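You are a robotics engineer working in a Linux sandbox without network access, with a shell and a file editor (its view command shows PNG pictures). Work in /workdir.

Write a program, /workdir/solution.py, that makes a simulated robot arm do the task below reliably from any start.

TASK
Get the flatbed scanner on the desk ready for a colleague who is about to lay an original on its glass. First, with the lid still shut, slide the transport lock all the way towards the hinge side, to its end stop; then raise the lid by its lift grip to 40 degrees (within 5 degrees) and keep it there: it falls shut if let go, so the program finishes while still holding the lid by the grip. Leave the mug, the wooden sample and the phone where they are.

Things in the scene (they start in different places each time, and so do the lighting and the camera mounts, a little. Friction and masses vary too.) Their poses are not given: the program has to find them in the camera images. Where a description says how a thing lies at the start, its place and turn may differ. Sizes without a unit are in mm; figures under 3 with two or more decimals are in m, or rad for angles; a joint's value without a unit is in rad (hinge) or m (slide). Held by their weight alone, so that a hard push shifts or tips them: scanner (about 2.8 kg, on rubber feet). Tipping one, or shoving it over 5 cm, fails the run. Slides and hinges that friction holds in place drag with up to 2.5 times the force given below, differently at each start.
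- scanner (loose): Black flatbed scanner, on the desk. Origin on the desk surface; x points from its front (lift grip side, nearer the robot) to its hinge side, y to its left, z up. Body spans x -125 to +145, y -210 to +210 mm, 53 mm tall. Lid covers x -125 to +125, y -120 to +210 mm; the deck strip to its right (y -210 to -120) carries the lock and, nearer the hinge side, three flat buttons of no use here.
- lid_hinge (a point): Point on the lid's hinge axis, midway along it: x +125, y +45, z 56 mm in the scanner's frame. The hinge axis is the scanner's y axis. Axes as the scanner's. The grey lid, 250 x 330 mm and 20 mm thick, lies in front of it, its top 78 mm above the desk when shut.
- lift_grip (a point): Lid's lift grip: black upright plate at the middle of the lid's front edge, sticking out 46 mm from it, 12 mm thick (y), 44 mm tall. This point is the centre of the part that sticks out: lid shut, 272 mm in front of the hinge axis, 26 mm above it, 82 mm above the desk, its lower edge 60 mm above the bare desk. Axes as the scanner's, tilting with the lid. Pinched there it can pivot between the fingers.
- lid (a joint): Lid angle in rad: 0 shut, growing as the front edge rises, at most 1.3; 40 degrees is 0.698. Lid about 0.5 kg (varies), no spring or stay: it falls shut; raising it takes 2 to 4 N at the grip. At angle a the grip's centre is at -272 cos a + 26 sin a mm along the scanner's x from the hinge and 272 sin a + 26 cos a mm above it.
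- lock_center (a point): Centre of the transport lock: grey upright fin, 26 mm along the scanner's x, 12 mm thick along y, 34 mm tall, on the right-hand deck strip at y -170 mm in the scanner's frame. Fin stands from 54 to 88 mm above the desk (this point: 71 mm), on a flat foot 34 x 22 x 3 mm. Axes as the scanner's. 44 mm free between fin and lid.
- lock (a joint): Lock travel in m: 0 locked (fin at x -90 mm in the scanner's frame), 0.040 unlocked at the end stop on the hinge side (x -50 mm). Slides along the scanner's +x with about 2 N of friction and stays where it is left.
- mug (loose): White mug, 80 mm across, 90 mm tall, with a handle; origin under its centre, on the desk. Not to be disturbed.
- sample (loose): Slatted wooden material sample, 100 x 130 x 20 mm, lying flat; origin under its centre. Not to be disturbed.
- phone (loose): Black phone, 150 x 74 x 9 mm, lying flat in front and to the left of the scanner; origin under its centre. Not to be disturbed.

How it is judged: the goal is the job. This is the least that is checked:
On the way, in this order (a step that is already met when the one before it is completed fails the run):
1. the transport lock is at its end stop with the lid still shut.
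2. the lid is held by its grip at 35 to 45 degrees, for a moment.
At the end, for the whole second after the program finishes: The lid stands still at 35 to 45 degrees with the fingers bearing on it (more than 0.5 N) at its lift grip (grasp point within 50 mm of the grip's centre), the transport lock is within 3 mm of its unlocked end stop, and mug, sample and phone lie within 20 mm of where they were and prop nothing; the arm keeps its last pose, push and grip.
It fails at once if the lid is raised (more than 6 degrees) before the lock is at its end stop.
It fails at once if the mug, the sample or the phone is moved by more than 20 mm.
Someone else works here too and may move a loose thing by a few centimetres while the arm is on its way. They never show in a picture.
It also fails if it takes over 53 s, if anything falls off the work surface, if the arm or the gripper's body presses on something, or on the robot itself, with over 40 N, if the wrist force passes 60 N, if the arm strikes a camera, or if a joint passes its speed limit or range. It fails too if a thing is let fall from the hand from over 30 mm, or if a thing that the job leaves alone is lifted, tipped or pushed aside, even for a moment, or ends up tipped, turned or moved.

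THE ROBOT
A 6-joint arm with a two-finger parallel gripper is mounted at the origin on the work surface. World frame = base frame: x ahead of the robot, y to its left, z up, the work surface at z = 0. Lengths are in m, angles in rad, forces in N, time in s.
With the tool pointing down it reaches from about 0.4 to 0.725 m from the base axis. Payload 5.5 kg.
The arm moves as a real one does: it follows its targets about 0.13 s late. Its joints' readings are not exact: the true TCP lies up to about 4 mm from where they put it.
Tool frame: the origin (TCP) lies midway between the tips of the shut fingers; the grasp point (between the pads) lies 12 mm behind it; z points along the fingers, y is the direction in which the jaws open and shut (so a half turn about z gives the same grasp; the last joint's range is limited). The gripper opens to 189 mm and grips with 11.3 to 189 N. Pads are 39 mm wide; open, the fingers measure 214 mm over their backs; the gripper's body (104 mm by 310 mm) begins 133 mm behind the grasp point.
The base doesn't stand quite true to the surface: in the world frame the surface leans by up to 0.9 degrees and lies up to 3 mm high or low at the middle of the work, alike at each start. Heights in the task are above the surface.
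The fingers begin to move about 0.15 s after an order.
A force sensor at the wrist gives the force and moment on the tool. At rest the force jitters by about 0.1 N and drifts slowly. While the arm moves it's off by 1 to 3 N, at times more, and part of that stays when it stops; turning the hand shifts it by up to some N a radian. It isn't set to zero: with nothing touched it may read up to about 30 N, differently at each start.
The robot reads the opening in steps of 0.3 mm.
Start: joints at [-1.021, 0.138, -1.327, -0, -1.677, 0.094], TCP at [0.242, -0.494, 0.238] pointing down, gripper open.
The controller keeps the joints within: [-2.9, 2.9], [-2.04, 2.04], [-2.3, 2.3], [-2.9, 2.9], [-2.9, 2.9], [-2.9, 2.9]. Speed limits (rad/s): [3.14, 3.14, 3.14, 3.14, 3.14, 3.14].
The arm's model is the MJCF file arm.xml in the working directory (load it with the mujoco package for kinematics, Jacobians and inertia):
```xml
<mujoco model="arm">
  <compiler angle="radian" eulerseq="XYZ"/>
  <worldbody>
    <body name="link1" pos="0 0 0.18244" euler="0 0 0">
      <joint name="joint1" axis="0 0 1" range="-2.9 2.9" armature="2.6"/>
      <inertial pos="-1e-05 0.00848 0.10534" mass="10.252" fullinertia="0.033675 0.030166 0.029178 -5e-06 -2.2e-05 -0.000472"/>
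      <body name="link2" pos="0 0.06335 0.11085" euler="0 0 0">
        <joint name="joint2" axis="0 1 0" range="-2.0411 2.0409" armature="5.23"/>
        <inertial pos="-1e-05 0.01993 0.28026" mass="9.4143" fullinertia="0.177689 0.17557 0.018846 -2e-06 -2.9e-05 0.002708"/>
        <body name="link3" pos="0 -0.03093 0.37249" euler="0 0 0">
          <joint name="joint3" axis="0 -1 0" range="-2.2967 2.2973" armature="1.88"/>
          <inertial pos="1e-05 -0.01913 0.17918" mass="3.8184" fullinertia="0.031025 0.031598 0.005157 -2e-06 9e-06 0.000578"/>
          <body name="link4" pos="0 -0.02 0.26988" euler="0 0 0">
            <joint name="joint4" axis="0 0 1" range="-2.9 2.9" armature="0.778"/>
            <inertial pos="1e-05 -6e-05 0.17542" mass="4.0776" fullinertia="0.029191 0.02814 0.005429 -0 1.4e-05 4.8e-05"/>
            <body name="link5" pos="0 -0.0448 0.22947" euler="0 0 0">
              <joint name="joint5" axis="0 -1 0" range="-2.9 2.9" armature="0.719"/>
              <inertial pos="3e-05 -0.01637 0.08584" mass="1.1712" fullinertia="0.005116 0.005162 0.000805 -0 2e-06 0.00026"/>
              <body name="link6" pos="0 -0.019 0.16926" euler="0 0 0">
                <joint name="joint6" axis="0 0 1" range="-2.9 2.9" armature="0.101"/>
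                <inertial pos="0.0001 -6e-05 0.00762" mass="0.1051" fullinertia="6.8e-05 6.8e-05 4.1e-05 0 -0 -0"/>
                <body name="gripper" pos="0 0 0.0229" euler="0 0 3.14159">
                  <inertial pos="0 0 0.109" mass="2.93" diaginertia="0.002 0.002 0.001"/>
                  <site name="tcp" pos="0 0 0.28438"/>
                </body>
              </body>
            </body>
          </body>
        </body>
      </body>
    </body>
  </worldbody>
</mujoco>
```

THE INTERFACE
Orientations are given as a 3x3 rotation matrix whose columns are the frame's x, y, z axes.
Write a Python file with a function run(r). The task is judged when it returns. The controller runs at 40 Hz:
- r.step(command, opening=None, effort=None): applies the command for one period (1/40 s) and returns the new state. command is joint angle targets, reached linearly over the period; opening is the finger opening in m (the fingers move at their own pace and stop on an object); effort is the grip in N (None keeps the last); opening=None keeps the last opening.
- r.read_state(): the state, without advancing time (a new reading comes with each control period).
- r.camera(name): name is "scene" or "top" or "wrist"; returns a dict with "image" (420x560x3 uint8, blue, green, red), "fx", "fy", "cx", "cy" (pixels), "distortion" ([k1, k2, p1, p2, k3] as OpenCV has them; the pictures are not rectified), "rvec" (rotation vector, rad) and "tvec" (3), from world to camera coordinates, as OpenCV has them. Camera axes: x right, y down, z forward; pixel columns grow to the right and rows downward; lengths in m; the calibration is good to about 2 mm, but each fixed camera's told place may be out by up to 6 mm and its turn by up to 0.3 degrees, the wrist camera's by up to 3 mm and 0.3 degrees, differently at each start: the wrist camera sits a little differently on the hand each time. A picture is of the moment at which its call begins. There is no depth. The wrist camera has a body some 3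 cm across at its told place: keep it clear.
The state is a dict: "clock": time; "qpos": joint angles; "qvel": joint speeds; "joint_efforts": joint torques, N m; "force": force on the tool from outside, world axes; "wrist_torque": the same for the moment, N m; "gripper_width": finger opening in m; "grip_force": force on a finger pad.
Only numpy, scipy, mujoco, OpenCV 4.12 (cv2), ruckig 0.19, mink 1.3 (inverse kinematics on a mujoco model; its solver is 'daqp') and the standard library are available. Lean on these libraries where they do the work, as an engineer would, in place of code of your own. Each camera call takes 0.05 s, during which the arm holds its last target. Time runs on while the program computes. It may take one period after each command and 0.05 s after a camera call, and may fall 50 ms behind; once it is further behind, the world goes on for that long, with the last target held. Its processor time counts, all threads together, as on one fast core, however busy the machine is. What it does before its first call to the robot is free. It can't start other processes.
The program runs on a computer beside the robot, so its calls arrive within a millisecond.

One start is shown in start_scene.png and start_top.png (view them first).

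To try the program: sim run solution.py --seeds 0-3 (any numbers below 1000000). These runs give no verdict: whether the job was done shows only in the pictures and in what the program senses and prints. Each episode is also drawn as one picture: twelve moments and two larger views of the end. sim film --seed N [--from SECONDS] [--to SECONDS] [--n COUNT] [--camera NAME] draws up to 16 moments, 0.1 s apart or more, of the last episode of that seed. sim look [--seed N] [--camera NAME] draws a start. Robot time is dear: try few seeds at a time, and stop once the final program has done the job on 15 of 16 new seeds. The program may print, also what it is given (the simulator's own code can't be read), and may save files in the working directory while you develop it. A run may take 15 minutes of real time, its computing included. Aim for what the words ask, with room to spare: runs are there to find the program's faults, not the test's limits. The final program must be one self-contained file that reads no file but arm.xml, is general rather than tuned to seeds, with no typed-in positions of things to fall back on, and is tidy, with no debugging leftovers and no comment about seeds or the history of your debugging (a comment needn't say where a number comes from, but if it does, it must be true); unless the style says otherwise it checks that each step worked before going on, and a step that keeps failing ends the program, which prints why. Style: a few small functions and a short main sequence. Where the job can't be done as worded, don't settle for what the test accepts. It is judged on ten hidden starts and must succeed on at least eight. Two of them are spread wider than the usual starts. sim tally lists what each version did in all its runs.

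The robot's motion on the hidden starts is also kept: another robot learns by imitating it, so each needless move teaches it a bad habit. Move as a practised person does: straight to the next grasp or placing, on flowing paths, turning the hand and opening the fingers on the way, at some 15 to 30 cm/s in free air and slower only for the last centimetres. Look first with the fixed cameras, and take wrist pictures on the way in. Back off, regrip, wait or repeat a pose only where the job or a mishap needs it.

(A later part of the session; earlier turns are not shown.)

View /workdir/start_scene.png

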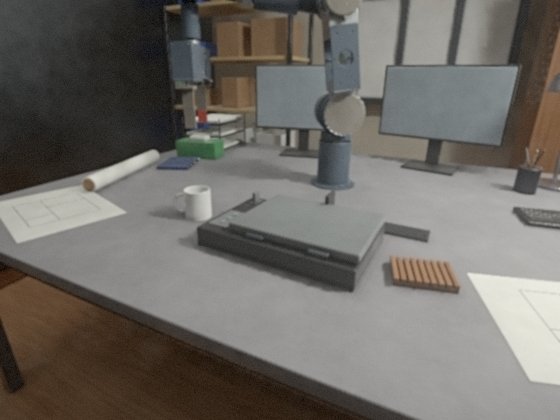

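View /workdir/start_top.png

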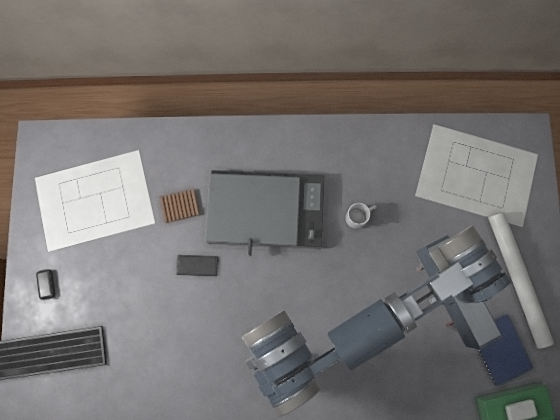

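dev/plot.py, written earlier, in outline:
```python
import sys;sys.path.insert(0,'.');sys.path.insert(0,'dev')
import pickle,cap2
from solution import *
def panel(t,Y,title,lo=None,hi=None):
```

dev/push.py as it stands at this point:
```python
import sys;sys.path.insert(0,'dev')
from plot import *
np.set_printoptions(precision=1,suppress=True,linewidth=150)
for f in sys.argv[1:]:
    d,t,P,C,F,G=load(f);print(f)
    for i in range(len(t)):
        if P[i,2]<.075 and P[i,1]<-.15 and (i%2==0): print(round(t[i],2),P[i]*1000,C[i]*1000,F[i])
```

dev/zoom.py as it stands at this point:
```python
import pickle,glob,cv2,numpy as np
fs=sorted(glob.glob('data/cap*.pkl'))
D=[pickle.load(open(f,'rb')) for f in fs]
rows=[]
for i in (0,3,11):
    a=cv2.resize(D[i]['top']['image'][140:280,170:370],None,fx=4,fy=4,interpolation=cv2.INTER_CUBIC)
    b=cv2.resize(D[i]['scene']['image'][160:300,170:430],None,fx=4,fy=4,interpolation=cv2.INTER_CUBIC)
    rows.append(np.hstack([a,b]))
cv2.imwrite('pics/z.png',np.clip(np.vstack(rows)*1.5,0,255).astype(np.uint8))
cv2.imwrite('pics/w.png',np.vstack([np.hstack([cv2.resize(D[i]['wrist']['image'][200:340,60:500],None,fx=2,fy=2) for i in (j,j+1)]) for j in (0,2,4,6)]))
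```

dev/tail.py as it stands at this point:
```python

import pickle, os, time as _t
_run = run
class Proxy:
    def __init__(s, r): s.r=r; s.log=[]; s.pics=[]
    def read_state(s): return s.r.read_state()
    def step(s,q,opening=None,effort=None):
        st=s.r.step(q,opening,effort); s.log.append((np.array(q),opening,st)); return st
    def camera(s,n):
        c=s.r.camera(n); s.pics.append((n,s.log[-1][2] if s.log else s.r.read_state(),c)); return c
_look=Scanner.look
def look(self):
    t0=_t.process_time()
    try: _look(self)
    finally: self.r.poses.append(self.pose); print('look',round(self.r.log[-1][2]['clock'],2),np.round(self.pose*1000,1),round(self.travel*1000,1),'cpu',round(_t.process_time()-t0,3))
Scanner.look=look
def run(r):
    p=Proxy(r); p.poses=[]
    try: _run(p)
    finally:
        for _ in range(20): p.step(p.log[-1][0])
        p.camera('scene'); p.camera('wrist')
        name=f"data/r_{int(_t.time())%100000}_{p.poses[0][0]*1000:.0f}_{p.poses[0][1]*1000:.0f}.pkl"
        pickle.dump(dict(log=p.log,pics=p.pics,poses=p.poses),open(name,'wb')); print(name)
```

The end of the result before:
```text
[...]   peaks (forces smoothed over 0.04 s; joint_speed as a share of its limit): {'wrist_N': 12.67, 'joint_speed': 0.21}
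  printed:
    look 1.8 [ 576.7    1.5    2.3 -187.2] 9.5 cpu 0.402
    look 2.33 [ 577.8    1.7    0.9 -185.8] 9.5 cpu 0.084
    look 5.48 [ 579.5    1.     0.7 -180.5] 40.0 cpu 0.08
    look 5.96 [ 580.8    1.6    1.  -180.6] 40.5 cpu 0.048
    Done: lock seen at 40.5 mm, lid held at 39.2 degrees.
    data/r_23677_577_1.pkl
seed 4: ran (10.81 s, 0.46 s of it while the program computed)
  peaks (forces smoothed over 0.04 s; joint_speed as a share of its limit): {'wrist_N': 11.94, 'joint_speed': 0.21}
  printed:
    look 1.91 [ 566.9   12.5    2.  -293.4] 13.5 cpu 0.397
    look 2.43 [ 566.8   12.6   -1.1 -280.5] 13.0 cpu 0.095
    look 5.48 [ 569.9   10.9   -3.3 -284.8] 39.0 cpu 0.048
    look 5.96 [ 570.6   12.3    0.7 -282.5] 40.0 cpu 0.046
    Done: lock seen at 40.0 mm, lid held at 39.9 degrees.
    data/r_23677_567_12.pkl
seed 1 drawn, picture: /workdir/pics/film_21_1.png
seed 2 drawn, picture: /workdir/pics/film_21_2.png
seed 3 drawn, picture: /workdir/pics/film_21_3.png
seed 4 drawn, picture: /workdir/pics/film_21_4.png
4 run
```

```bash
cd /workdir; sed -i 's/np.round(self.pose\*1000,1)/[round(float(v)*1000,1) for v in self.pose]/' dev/tail.py; cat > dev/t6.py <<'E'
import sys;sys.path.insert(0,'dev')
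from plot import *
import glob
np.set_printoptions(precision=1,suppress=True,linewidth=150)
ims=[]
for f in sorted(glob.glob('data/r_*')):
    d,t,P,C,F,G=load(f);print(f,[(round(t[i],2),round(g,3)) for i,g in enumerate(np.diff(t)) if g>.03])
    v=View(d['pics'][1][2]);p0,m=refine(v,search(v,np.array([.6,0,0,0]),.36,1.,.007))
    v=View(d['pics'][2][2],0,True);p1=search(v,p0,.08,.23,.004);p,m=refine(v,p1);print(p0*1000,p1*1000,p*1000,m)
    im=v.shot['image'].copy()
    for u in v.project(to_world(p,outline(v,p,16)[0])):cv2.circle(im,tuple((u+.5).astype(int)),1,(0,255,0),-1)
    ims.append(im)
cv2.imwrite('pics/z.png',np.vstack([np.hstack(ims[:2]),np.hstack(ims[2:4])]))
E
python3 dev/t6.py; python3 dev/plot.py data/r_23677_577_1.pkl;  python3 dev/push.py data/r_23677_567_12.pkl | tail -24
```

View /workdir/pics/z.png

View /workdir/pics/plot.png

```text
data/r_23677_567_12.pkl [(np.float64(1.91), np.float64(0.15)), (np.float64(2.43), np.float64(0.075)), (np.float64(5.48), np.float64(0.075)), (np.float64(5.96), np.float64(0.075)), (np.float64(8.86), np.float64(0.075))]
[ 561.    11.    -0.6 -296.3] [ 561.    11.    -0.6 -286.3] [ 567.    11.     1.  -292.3] 0.8
data/r_23677_574_157.pkl [(np.float64(2.36), np.float64(0.133)), (np.float64(3.54), np.float64(0.075)), (np.float64(3.79), np.float64(0.075)), (np.float64(6.79), np.float64(0.075)), (np.float64(7.27), np.float64(0.075)), (np.float64(10.17), np.float64(0.075))]
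[573.6 157.   -0.4 158.6] [495.8 136.5  -0.4 168.6] [497.2 139.4   0.3 166.6] 0.2916666666666667
data/r_23677_577_1.pkl [(np.float64(1.8), np.float64(0.133)), (np.float64(2.33), np.float64(0.075)), (np.float64(5.48), np.float64(0.075)), (np.float64(5.96), np.float64(0.075)), (np.float64(8.86), np.float64(0.075))]
[ 579.    -4.5   -0.3 -189.6] [ 580.5    3.4   -0.3 -206.2] [ 577.4    0.9    3.1 -186.4] 0.8767123287671232
data/r_23679_579_-31.pkl [(np.float64(1.86), np.float64(0.125)), (np.float64(2.36), np.float64(0.075)), (np.float64(5.46), np.float64(0.075)), (np.float64(5.93), np.float64(0.075)), (np.float64(8.83), np.float64(0.075))]
[ 589.4  -29.6   -0.3 -204.8] [ 576.9  -31.1   -0.3 -194.8] [ 577.1  -31.5    1.3 -201.1] 0.7066666666666667
3.68 [-106.5 -169.8   67.5] [ -99.9 -170.    68. ] [-1.2 -1.1 -2.5]
3.73 [-104.2 -169.8   67.5] [ -97.4 -170.    68. ] [-1.8 -0.3 -2.2]
3.78 [-101.7 -169.9   67.5] [ -94.9 -170.    68. ] [-1.9 -0.  -3.5]
3.83 [ -99.1 -169.9   67.6] [ -92.4 -170.    68. ] [-1.9 -0.8 -3.7]
3.88 [ -96.5 -169.9   67.6] [ -90. -170.   68.] [-2.2 -1.3 -4.7]
3.93 [ -93.9 -170.    67.7] [ -87.9 -170.    68. ] [-1.6 -1.6 -4.2]
3.98 [ -91.4 -170.    67.7] [ -86.1 -170.    68. ] [-1.6 -2.2 -4. ]
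4.03 [ -89.1 -170.    67.8] [ -84.7 -170.    68. ] [-1.4 -2.2 -4.6]
4.08 [ -87.2 -170.    67.8] [ -83.8 -170.    68. ] [-1.5 -2.5 -4.5]
4.13 [ -85.6 -170.    67.9] [ -83.2 -170.    68. ] [-1.  -2.7 -4.1]
4.18 [ -84.5 -170.    67.9] [ -82.7 -170.    68. ] [-1.5 -3.1 -3.7]
4.23 [ -83.7 -170.    67.9] [ -82.3 -170.    68. ] [-1.2 -2.7 -3.9]
4.28 [ -83.1 -170.    68. ] [ -81.9 -170.    68. ] [-1.3 -2.8 -4.2]
4.33 [ -82.6 -170.    68. ] [ -81.5 -170.    68. ] [-1.5 -2.7 -4. ]
4.38 [ -82.1 -170.    68. ] [ -81.1 -170.    68. ] [-1.7 -3.  -3.9]
4.43 [ -81.7 -170.    68. ] [ -80.7 -170.    68. ] [-1.5 -3.1 -3.6]
4.48 [ -81.3 -170.    68. ] [ -80.3 -170.    68. ] [-2.2 -3.2 -3.3]
4.53 [ -81.1 -170.    67.9] [ -81.2 -170.    68. ] [-10.8  -3.    3.2]
4.58 [ -81.  -170.    67.9] [ -81.6 -170.    68.1] [-10.3  -3.1   4.5]
4.63 [ -81.  -170.    67.9] [ -82.5 -170.    68.6] [-9.8 -3.   4.3]
4.68 [ -81.  -170.    67.9] [ -84.2 -170.    69.7] [-9.7 -3.2  3.9]
4.73 [ -80.7 -170.    68.4] [ -86.7 -170.    72.2] [-4.2 -1.9 -8.8]
4.78 [ -80.2 -169.9   70.3] [ -89.7 -170.    76.5] [-3.1 -2.  -7.7]
4.83 [ -80.4 -169.9   73.7] [ -92.9 -170.    82.7] [ 2.5 -1.4 -2.8]
```

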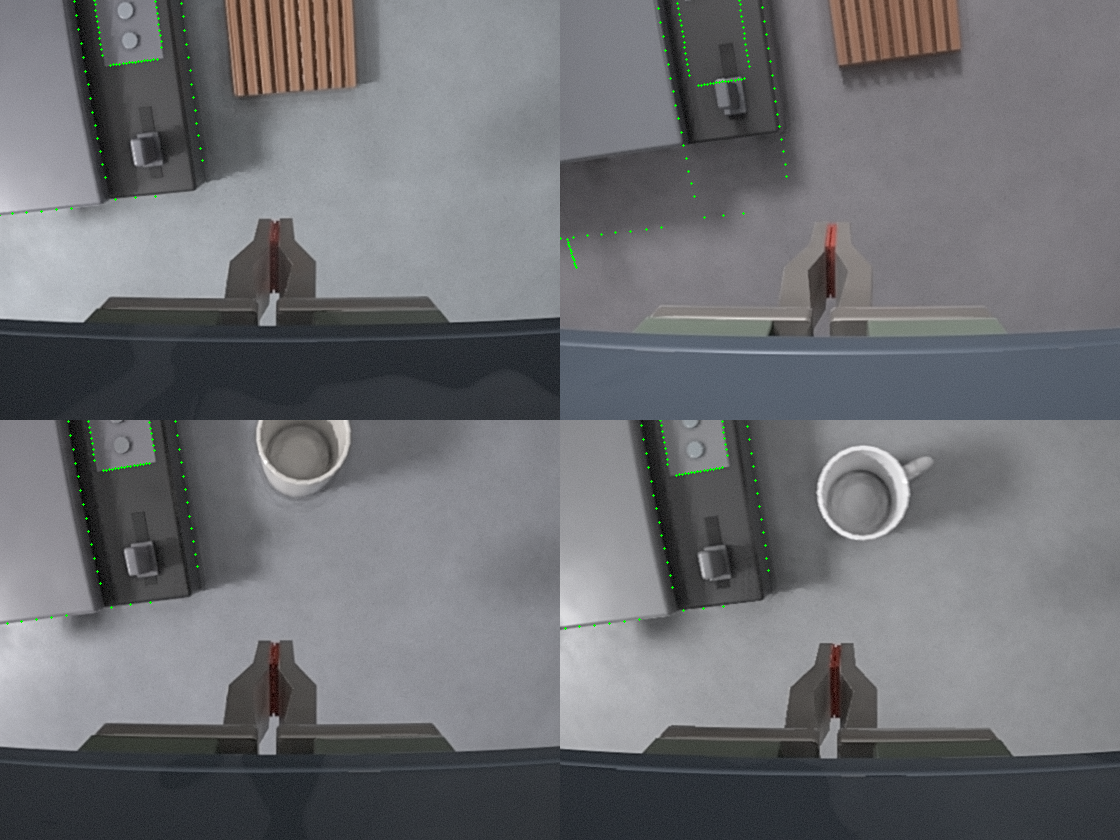

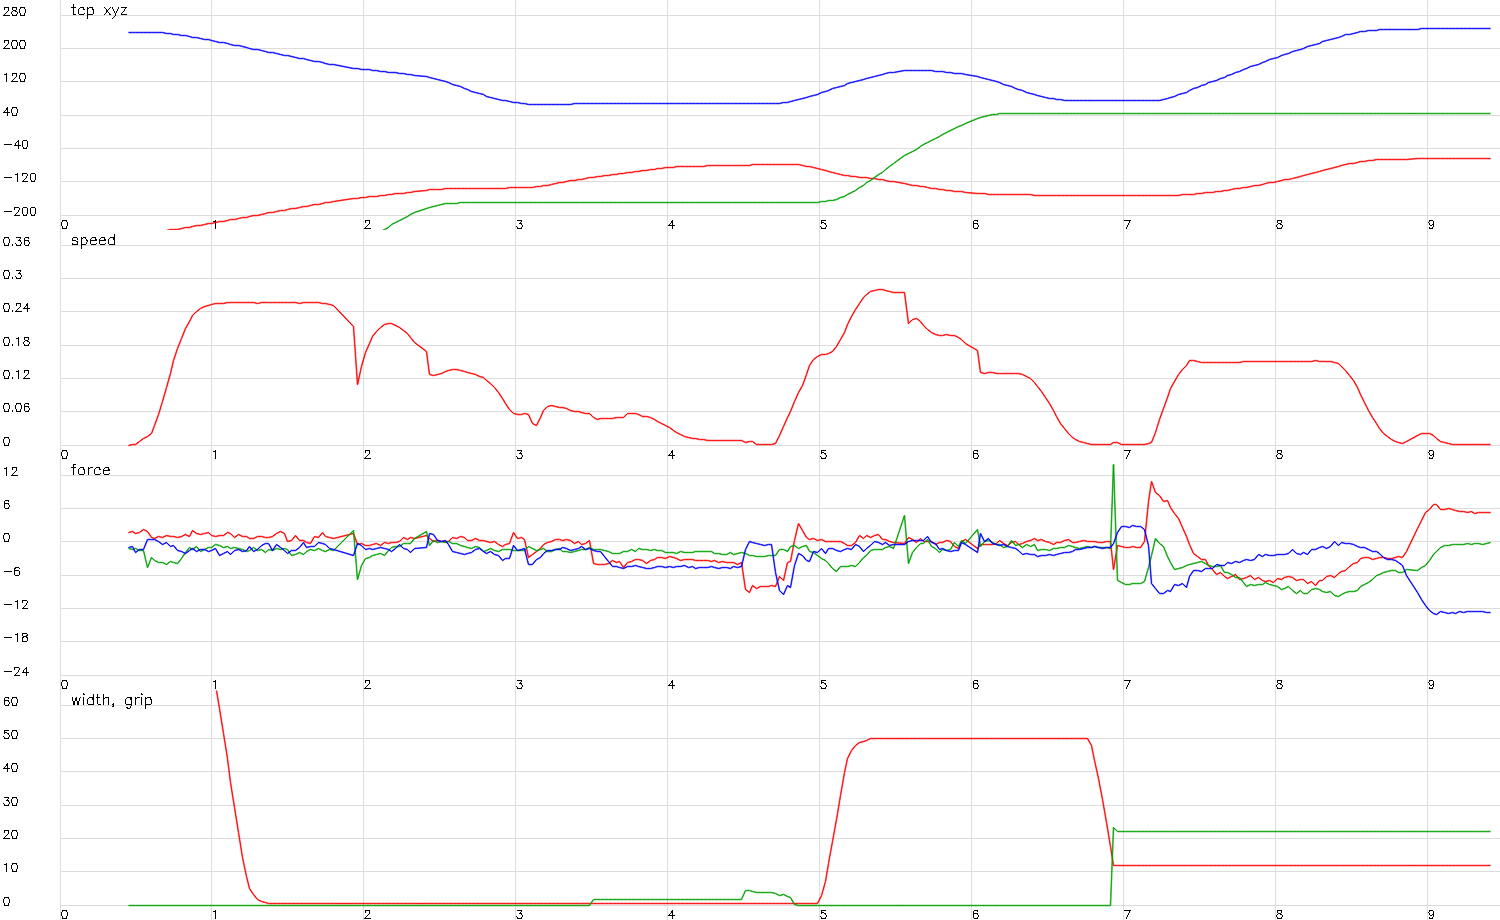

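```bash
cd /workdir; cat > dev/lift.py <<'E'
import sys;sys.path.insert(0,'dev')
from plot import *
np.set_printoptions(precision=1,suppress=True,linewidth=170)
for f in sys.argv[1:]:
    d,t,P,C,F,G=load(f);print(f);L=d['log'];i0=np.argmax(G[:,1]>15);F=F-F[i0-8]
    pol=lambda p:np.array([np.hypot(p[0]-.125,p[2]-.041)*1000,p[1]*1000,np.degrees(np.arctan2(p[2]-.041,.125-p[0]))])
    for i in range(i0-4,len(t),3):
        a=np.radians(pol(P[i])[2]);print(round(t[i],2),pol(P[i]),pol(C[i]),np.array([-F[i,0]*np.cos(a)+F[i,2]*np.sin(a),F[i,1],F[i,0]*np.sin(a)+F[i,2]*np.cos(a)]),(L[i][0]-L[i][2]['qpos'])*1000)
E
python3 dev/lift.py data/r_23677_577_1.pkl old/r_23546_546_12.pkl
```

```text
data/r_23677_577_1.pkl
6.83 [279.3  44.6   6.8] [279.3  44.6   6.8] [0.4 0.  0.1] [ 0.1  0.1 -0.2 -0.1  0.2 -0. ]
6.91 [279.3  44.7   6.8] [279.3  44.6   6.8] [ 0.2 -0.1  0.2] [ 0.1  0.1 -0.2 -0.1  0.1 -0. ]
6.98 [279.3  44.7   6.8] [279.3  44.6   6.9] [ 1.5 -6.3  3.8] [-0.1  0.   0.4 -0.  -0.5 -0.1]
7.06 [279.3  44.6   6.8] [279.3  44.4   7.2] [ 1.6 -6.5  3.9] [-0.7 -0.6  3.5 -0.  -4.2 -0.6]
7.13 [279.3  44.7   6.8] [279.2  44.3   8.3] [ 0.6 -6.1  3.3] [ -1.7  -1.9  12.5  -0.  -14.5  -1.6]
7.21 [279.7  44.5   6.9] [279.1  44.2  10. ] [-9.5  1.7 -6.2] [ -3.4  -2.7  27.7  -0.1 -29.5  -3.3]
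7.28 [280.8  44.3   7.9] [278.8  44.2  12.2] [-8.2 -1.6 -6.6] [ -5.7  -2.   39.6  -0.1 -37.3  -5.6]
7.36 [281.2  44.3   9.7] [278.7  44.2  14.5] [-5.  -3.8 -6. ] [ -7.6   0.2  46.4  -0.1 -39.9  -6.9]
7.43 [281.4  44.2  11.8] [278.6  44.1  16.8] [-0.4 -3.  -5.1] [ -8.7   3.8  49.8  -0.1 -39.   -7.5]
7.51 [281.4  44.1  14.1] [278.7  44.1  19.1] [ 2.2 -2.6 -4.8] [ -9.4   6.9  51.9  -0.1 -37.5  -8.1]
7.58 [281.3  44.   16.4] [278.8  44.   21.4] [ 4.  -3.4 -4.9] [-10.    9.6  54.1  -0.1 -36.3  -8.6]
7.66 [281.2  44.   18.7] [278.9  44.   23.8] [ 5.1 -4.4 -4.9] [-10.5  12.2  56.1  -0.1 -35.3  -9.2]
7.73 [281.1  43.9  21. ] [279.1  43.9  26.1] [ 4.9 -5.4 -4.4] [-11.   14.8  58.1  -0.1 -34.4  -9.7]
7.81 [280.9  43.9  23.2] [279.2  43.8  28.4] [ 5.3 -7.1 -4.5] [-11.5  17.3  60.   -0.1 -33.5 -10.3]
7.88 [280.8  43.8  25.5] [279.4  43.7  30.7] [ 5.5 -6.6 -3.9] [-12.   19.8  61.8  -0.1 -32.7 -10.8]
7.96 [280.6  43.8  27.8] [279.6  43.6  33. ] [ 5.8 -6.6 -4.5] [-12.3  22.2  63.6  -0.1 -32.  -11.2]
8.03 [280.5  43.7  30.1] [279.8  43.5  35.3] [ 5.4 -7.5 -4.5] [-12.6  24.6  65.3  -0.1 -31.4 -11.5]
8.11 [280.4  43.7  32.4] [280.   43.3  37.6] [ 5.5 -7.7 -3.7] [-12.9  26.9  67.   -0.1 -30.7 -11.9]
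8.18 [280.2  43.6  34.7] [280.2  43.2  39.9] [ 5.3 -8.4 -4.5] [-13.2  29.1  68.7  -0.1 -30.2 -12.2]
8.26 [280.1  43.5  37.1] [280.4  43.1  42.2] [ 6.3 -7.4 -4.9] [-13.4  31.3  70.3  -0.  -29.7 -12.4]
8.33 [280.   43.5  39.4] [280.6  42.9  44.4] [ 5.  -8.1 -4.1] [-13.4  32.7  70.9  -0.  -28.9 -12.4]
8.41 [279.8  43.4  41.6] [280.9  42.8  46.3] [ 4.8 -8.9 -3.5] [-12.5  31.   66.2  -0.  -26.1 -11.6]
8.48 [279.8  43.4  43.7] [281.1  42.6  47.5] [ 4.  -8.  -2.7] [-10.5  24.1  53.2  -0.  -20.4  -9.6]
8.56 [279.7  43.3  45.3] [281.3  42.5  48. ] [ 2.3 -7.1 -2.2] [ -7.9  14.3  35.8  -0.  -13.2  -7.1]
8.63 [279.7  43.3  46.3] [281.3  42.3  48.1] [ 1.9 -5.7 -2.8] [-5.8  6.1 21.3 -0.  -7.5 -5. ]
8.71 [279.7  43.3  46.7] [281.4  42.3  48.1] [ 0.9 -4.6 -3.3] [-4.6  2.  14.  -0.1 -4.6 -3.8]
8.78 [279.7  43.3  46.9] [281.4  42.3  48.1] [ 0.5 -4.2 -3.8] [-4.2  0.6 11.4 -0.1 -3.7 -3.3]
8.86 [279.7  43.3  46.9] [281.4  42.3  48.1] [-2.3 -4.  -4.8] [-4.   0.1 10.4 -0.1 -3.3 -2.9]
8.98 [279.9  43.2  47.4] [281.4  42.3  48.1] [-11.   -3.2  -3.2] [-2.8 -0.2  6.7 -0.1 -3.4 -1.7]
9.06 [279.9  43.2  47.7] [281.4  42.3  48.1] [-13.3  -0.7  -3.2] [-2.1 -0.3  4.8 -0.1 -3.4 -1.3]
9.13 [280.   43.2  47.7] [281.4  42.3  48.1] [-12.6   0.3  -3.7] [-1.9 -0.3  4.3 -0.1 -3.4 -1.2]
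9.21 [280.   43.2  47.7] [281.4  42.3  48.1] [-11.9   0.5  -3.8] [-1.9 -0.3  4.2 -0.1 -3.4 -1.2]
9.28 [280.   43.2  47.7] [281.4  42.3  48.1] [-12.    0.6  -3.9] [-1.8 -0.3  4.1 -0.1 -3.4 -1.2]
9.36 [280.   43.2  47.7] [281.4  42.3  48.1] [-11.8   0.6  -3.8] [-1.8 -0.3  4.1 -0.1 -3.4 -1.2]
old/r_23546_546_12.pkl
7.23 [277.6  45.1   7.5] [277.6  45.1   7.5] [-0.2  0.3  0.2] [ 0.1  0.1 -0.2 -0.1  0.2  0.1]
7.31 [277.6  45.2   7.5] [277.6  45.1   7.5] [-0.4  0.2  0. ] [ 0.   0.1 -0.2 -0.1  0.1  0.1]
7.38 [277.6  45.2   7.5] [277.6  45.1   7.5] [ 1.2 -0.8  0.6] [-0.1  0.   0.3 -0.1 -0.4 -0.3]
7.46 [277.6  45.2   7.5] [277.6  45.1   7.9] [ 1.5 -0.7  0.8] [-0.4 -0.4  3.6 -0.1 -4.2 -0.6]
7.53 [277.6  45.2   7.5] [277.6  45.1   8.9] [ 1.1 -0.5  0.5] [ -1.3  -1.3  12.9  -0.1 -14.5  -1.6]
7.61 [278.   44.9   7.7] [277.6  45.1  10.7] [-9.8  1.6 -5.7] [ -3.1  -2.2  27.4  -0.1 -28.4  -3.3]
7.68 [279.1  44.7   8.7] [277.7  45.1  12.9] [-8.3 -1.9 -5.2] [ -5.7  -1.9  38.1  -0.  -35.8  -5.9]
7.76 [279.7  44.7  10.5] [277.8  45.1  15.2] [-6.6 -4.  -4.2] [ -7.8   0.   44.6  -0.  -38.4  -7.3]
7.83 [280.1  44.6  12.6] [278.   45.1  17.5] [-3.4 -5.  -3.3] [ -9.1   3.7  48.4  -0.  -37.9  -8.3]
7.91 [280.4  44.6  14.9] [278.2  45.1  19.8] [-0.6 -4.9 -3.2] [-10.1   7.   51.1  -0.  -36.6  -9.2]
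7.98 [280.6  44.5  17.1] [278.3  45.1  22.1] [ 1.6 -6.7 -3.7] [-11.   10.   53.4  -0.1 -35.2 -10. ]
8.06 [280.7  44.4  19.4] [278.5  45.1  24.4] [ 2.2 -6.8 -4. ] [-11.7  12.7  55.5  -0.1 -33.8 -10.7]
8.13 [280.7  44.3  21.6] [278.7  45.1  26.8] [ 3.3 -7.3 -4. ] [-12.3  15.4  57.4  -0.1 -32.5 -11.4]
8.21 [280.7  44.4  23.9] [278.9  45.1  29.1] [ 5.6 -6.6 -3.5] [-13.   17.9  59.2  -0.1 -31.5 -12.1]
8.28 [280.6  44.5  26.2] [279.1  45.1  31.4] [ 4.4 -6.6 -3.7] [-13.5  20.4  60.8  -0.1 -30.5 -12.7]
8.36 [280.5  44.5  28.5] [279.3  45.1  33.7] [ 4.9 -8.1 -3.5] [-14.   22.7  62.4  -0.1 -29.7 -13.3]
8.43 [280.4  44.6  30.8] [279.5  45.1  36. ] [ 5.5 -7.9 -3.6] [-14.4  25.   63.9  -0.1 -28.9 -13.8]
8.51 [280.3  44.7  33.2] [279.7  45.1  38.3] [ 5.4 -6.3 -3.9] [-14.7  27.2  65.3  -0.1 -28.2 -14.3]
8.58 [280.2  44.8  35.5] [280.   45.   40.6] [ 4.9 -7.5 -4. ] [-15.   29.2  66.8  -0.1 -27.5 -14.7]
8.66 [280.1  44.8  37.8] [280.2  45.   42.9] [ 4.9 -8.9 -3.9] [-15.2  31.2  68.   -0.1 -26.8 -15. ]
8.73 [280.   44.9  40.1] [280.4  45.   45. ] [ 5.2 -7.6 -2.4] [-14.9  31.5  66.7  -0.  -25.3 -14.7]
8.81 [280.   45.   42.3] [280.7  45.   46.6] [ 5.  -8.1 -2.7] [-13.2  27.7  58.7  -0.  -21.2 -13.2]
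8.88 [280.   45.1  44.2] [280.9  45.   47.5] [ 4.6 -8.5 -2.2] [-10.2  19.5  43.8  -0.  -14.8 -10.4]
8.96 [280.   45.1  45.5] [280.9  45.   47.8] [ 4.2 -9.5 -1.6] [-7.1 10.3 27.7 -0.  -8.2 -7.4]
9.03 [280.   45.1  46.1] [281.   45.   47.8] [ 3.7 -9.6 -1.8] [-5.   4.  16.9 -0.  -3.8 -5.4]
9.11 [280.   45.1  46.4] [281.   45.   47.8] [ 2.9 -9.5 -3. ] [-4.2  1.3 12.3  0.  -1.9 -4.5]
9.18 [280.   45.1  46.5] [281.   45.   47.8] [ 2.3 -9.2 -3.3] [-3.9  0.4 10.8 -0.  -1.3 -4.2]
9.26 [280.   45.1  46.5] [281.   45.   47.8] [ 2.1 -9.4 -3.4] [-3.8  0.2 10.3 -0.  -1.1 -4.1]
9.38 [280.   45.1  46.5] [281.   45.   47.8] [ 1.8 -9.1 -3.4] [-3.8  0.1 10.2 -0.  -1.  -4.1]
9.46 [280.   45.1  46.5] [281.   45.   47.8] [ 1.9 -9.3 -3.4] [-3.8  0.1 10.2 -0.  -1.  -4.1]
9.53 [280.   45.1  46.5] [281.   45.   47.8] [ 1.7 -9.4 -3.4] [-3.8  0.  10.2  0.  -1.  -4.1]
9.61 [280.   45.1  46.5] [281.   45.   47.8] [ 1.8 -9.4 -3.3] [-3.8  0.1 10.2 -0.  -1.  -4.1]
9.68 [280.   45.1  46.5] [281.   45.   47.8] [ 1.8 -9.4 -3.4] [-3.8  0.  10.2 -0.  -1.  -4.1]
9.76 [280.   45.1  46.5] [281.   45.   47.8] [ 1.9 -9.5 -3.4] [-3.8  0.1 10.2 -0.  -1.  -4.1]
9.83 [280.   45.1  46.5] [281.   45.   47.8] [ 2.  -9.5 -3.3] [-3.8  0.1 10.2  0.  -1.  -4.1]
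```

```bash
cd /workdir; cat > dev/prof.py <<'E'
E
cat solution.py > dev/prof.py; cat >> dev/prof.py <<'E'
import time,os
def run(r):
    cv2.setNumThreads(1)
    print({k:v for k,v in os.environ.items() if 'THREAD' in k})
    def T(n,f):
        a=time.process_time(),time.thread_time(),time.perf_counter();o=f();print(n,round(time.process_time()-a[0],3),round(time.thread_time()-a[1],3),round(time.perf_counter()-a[2],3),r.read_state()['clock']);return o
    arm=T('arm',lambda:Arm(r));sc=T('scanner',lambda:Scanner(arm))
    for k in range(3):
        T('steps',lambda:[arm.step(arm.target) for _ in range(6)])
        v=T('view',sc.view);p=T('search',lambda:search(v,np.array([.3,-.5,0,-1.1]),.08,.23,.004));T('refine',lambda:refine(v,p))
E
sim run dev/prof.py --seeds 1
```

```text
seed 1: ran (2.29 s, 0.29 s of it while the program computed)
  peaks (forces smoothed over 0.04 s; joint_speed as a share of its limit): {'wrist_N': 0.57, 'joint_speed': 0.0}
  printed:
    {'OPENBLAS_NUM_THREADS': '1', 'OPENCV_FOR_THREADS_NUM': '1', 'OMP_NUM_THREADS': '1'}
    arm 0.005 0.004 0.005 0.0
    scanner 1.449 1.45 1.559 0.3917
    steps 0.009 0.009 0.088 0.5417
    view 0.004 0.006 0.73 0.5917
    search 0.025 0.026 0.027 0.5917
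    refine 0.037 0.04 0.04 0.5917
    steps 0.009 0.009 0.092 0.7417
    view 0.006 0.007 0.221 0.7917
    search 0.03 0.031 0.031 0.7917
    refine 0.03 0.031 0.031 0.7917
    steps 0.009 0.009 0.093 0.9417
    view 0.004 0.007 0.219 0.9917
    search 0.027 0.028 0.028 0.9917
    refine 0.034 0.037 0.037 0.9917
seed 1 drawn, picture: /workdir/pics/film_22_1.png
1 run
```

```bash
cd /workdir; cat solution.py > dev/prof.py; cat >> dev/prof.py <<'E'
import time,gc
def timed(f):
    def g(*a,**k):
        t=time.process_time();o=f(*a,**k);print(f.__name__,round(time.process_time()-t,3));return o
    return g
search,refine,lock_travel,wrist_camera_shift=map(timed,(search,refine,lock_travel,wrist_camera_shift));Scanner.view=timed(Scanner.view)
gc.callbacks.append(lambda ph,i: i['generation']==2 and print('gc',ph,time.process_time()))
def run(r):
    arm=Arm(r);sc=Scanner(arm);arm.opening=0.
    for _ in glide(arm,sc,way_in(here(arm,sc),LOCK_ENTRY),looks=(0,1)): pass
E
sim run dev/prof.py --seeds 2
```

```text
seed 2: ran (4.17 s, 0.77 s of it while the program computed)
  peaks (forces smoothed over 0.04 s; joint_speed as a share of its limit): {'wrist_N': 3.93, 'joint_speed': 0.18}
  printed:
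    wrist_camera_shift 0.012
    search 1.327
    refine 0.02
    view 0.007
    search 0.032
    refine 0.02
    lock_travel 0.0
    view 0.006
    search 0.028
    refine 0.016
    lock_travel 0.0
    gc start 2.275464497
    gc stop 2.299330363
seed 2 drawn, picture: /workdir/pics/film_23_2.png
1 run
```

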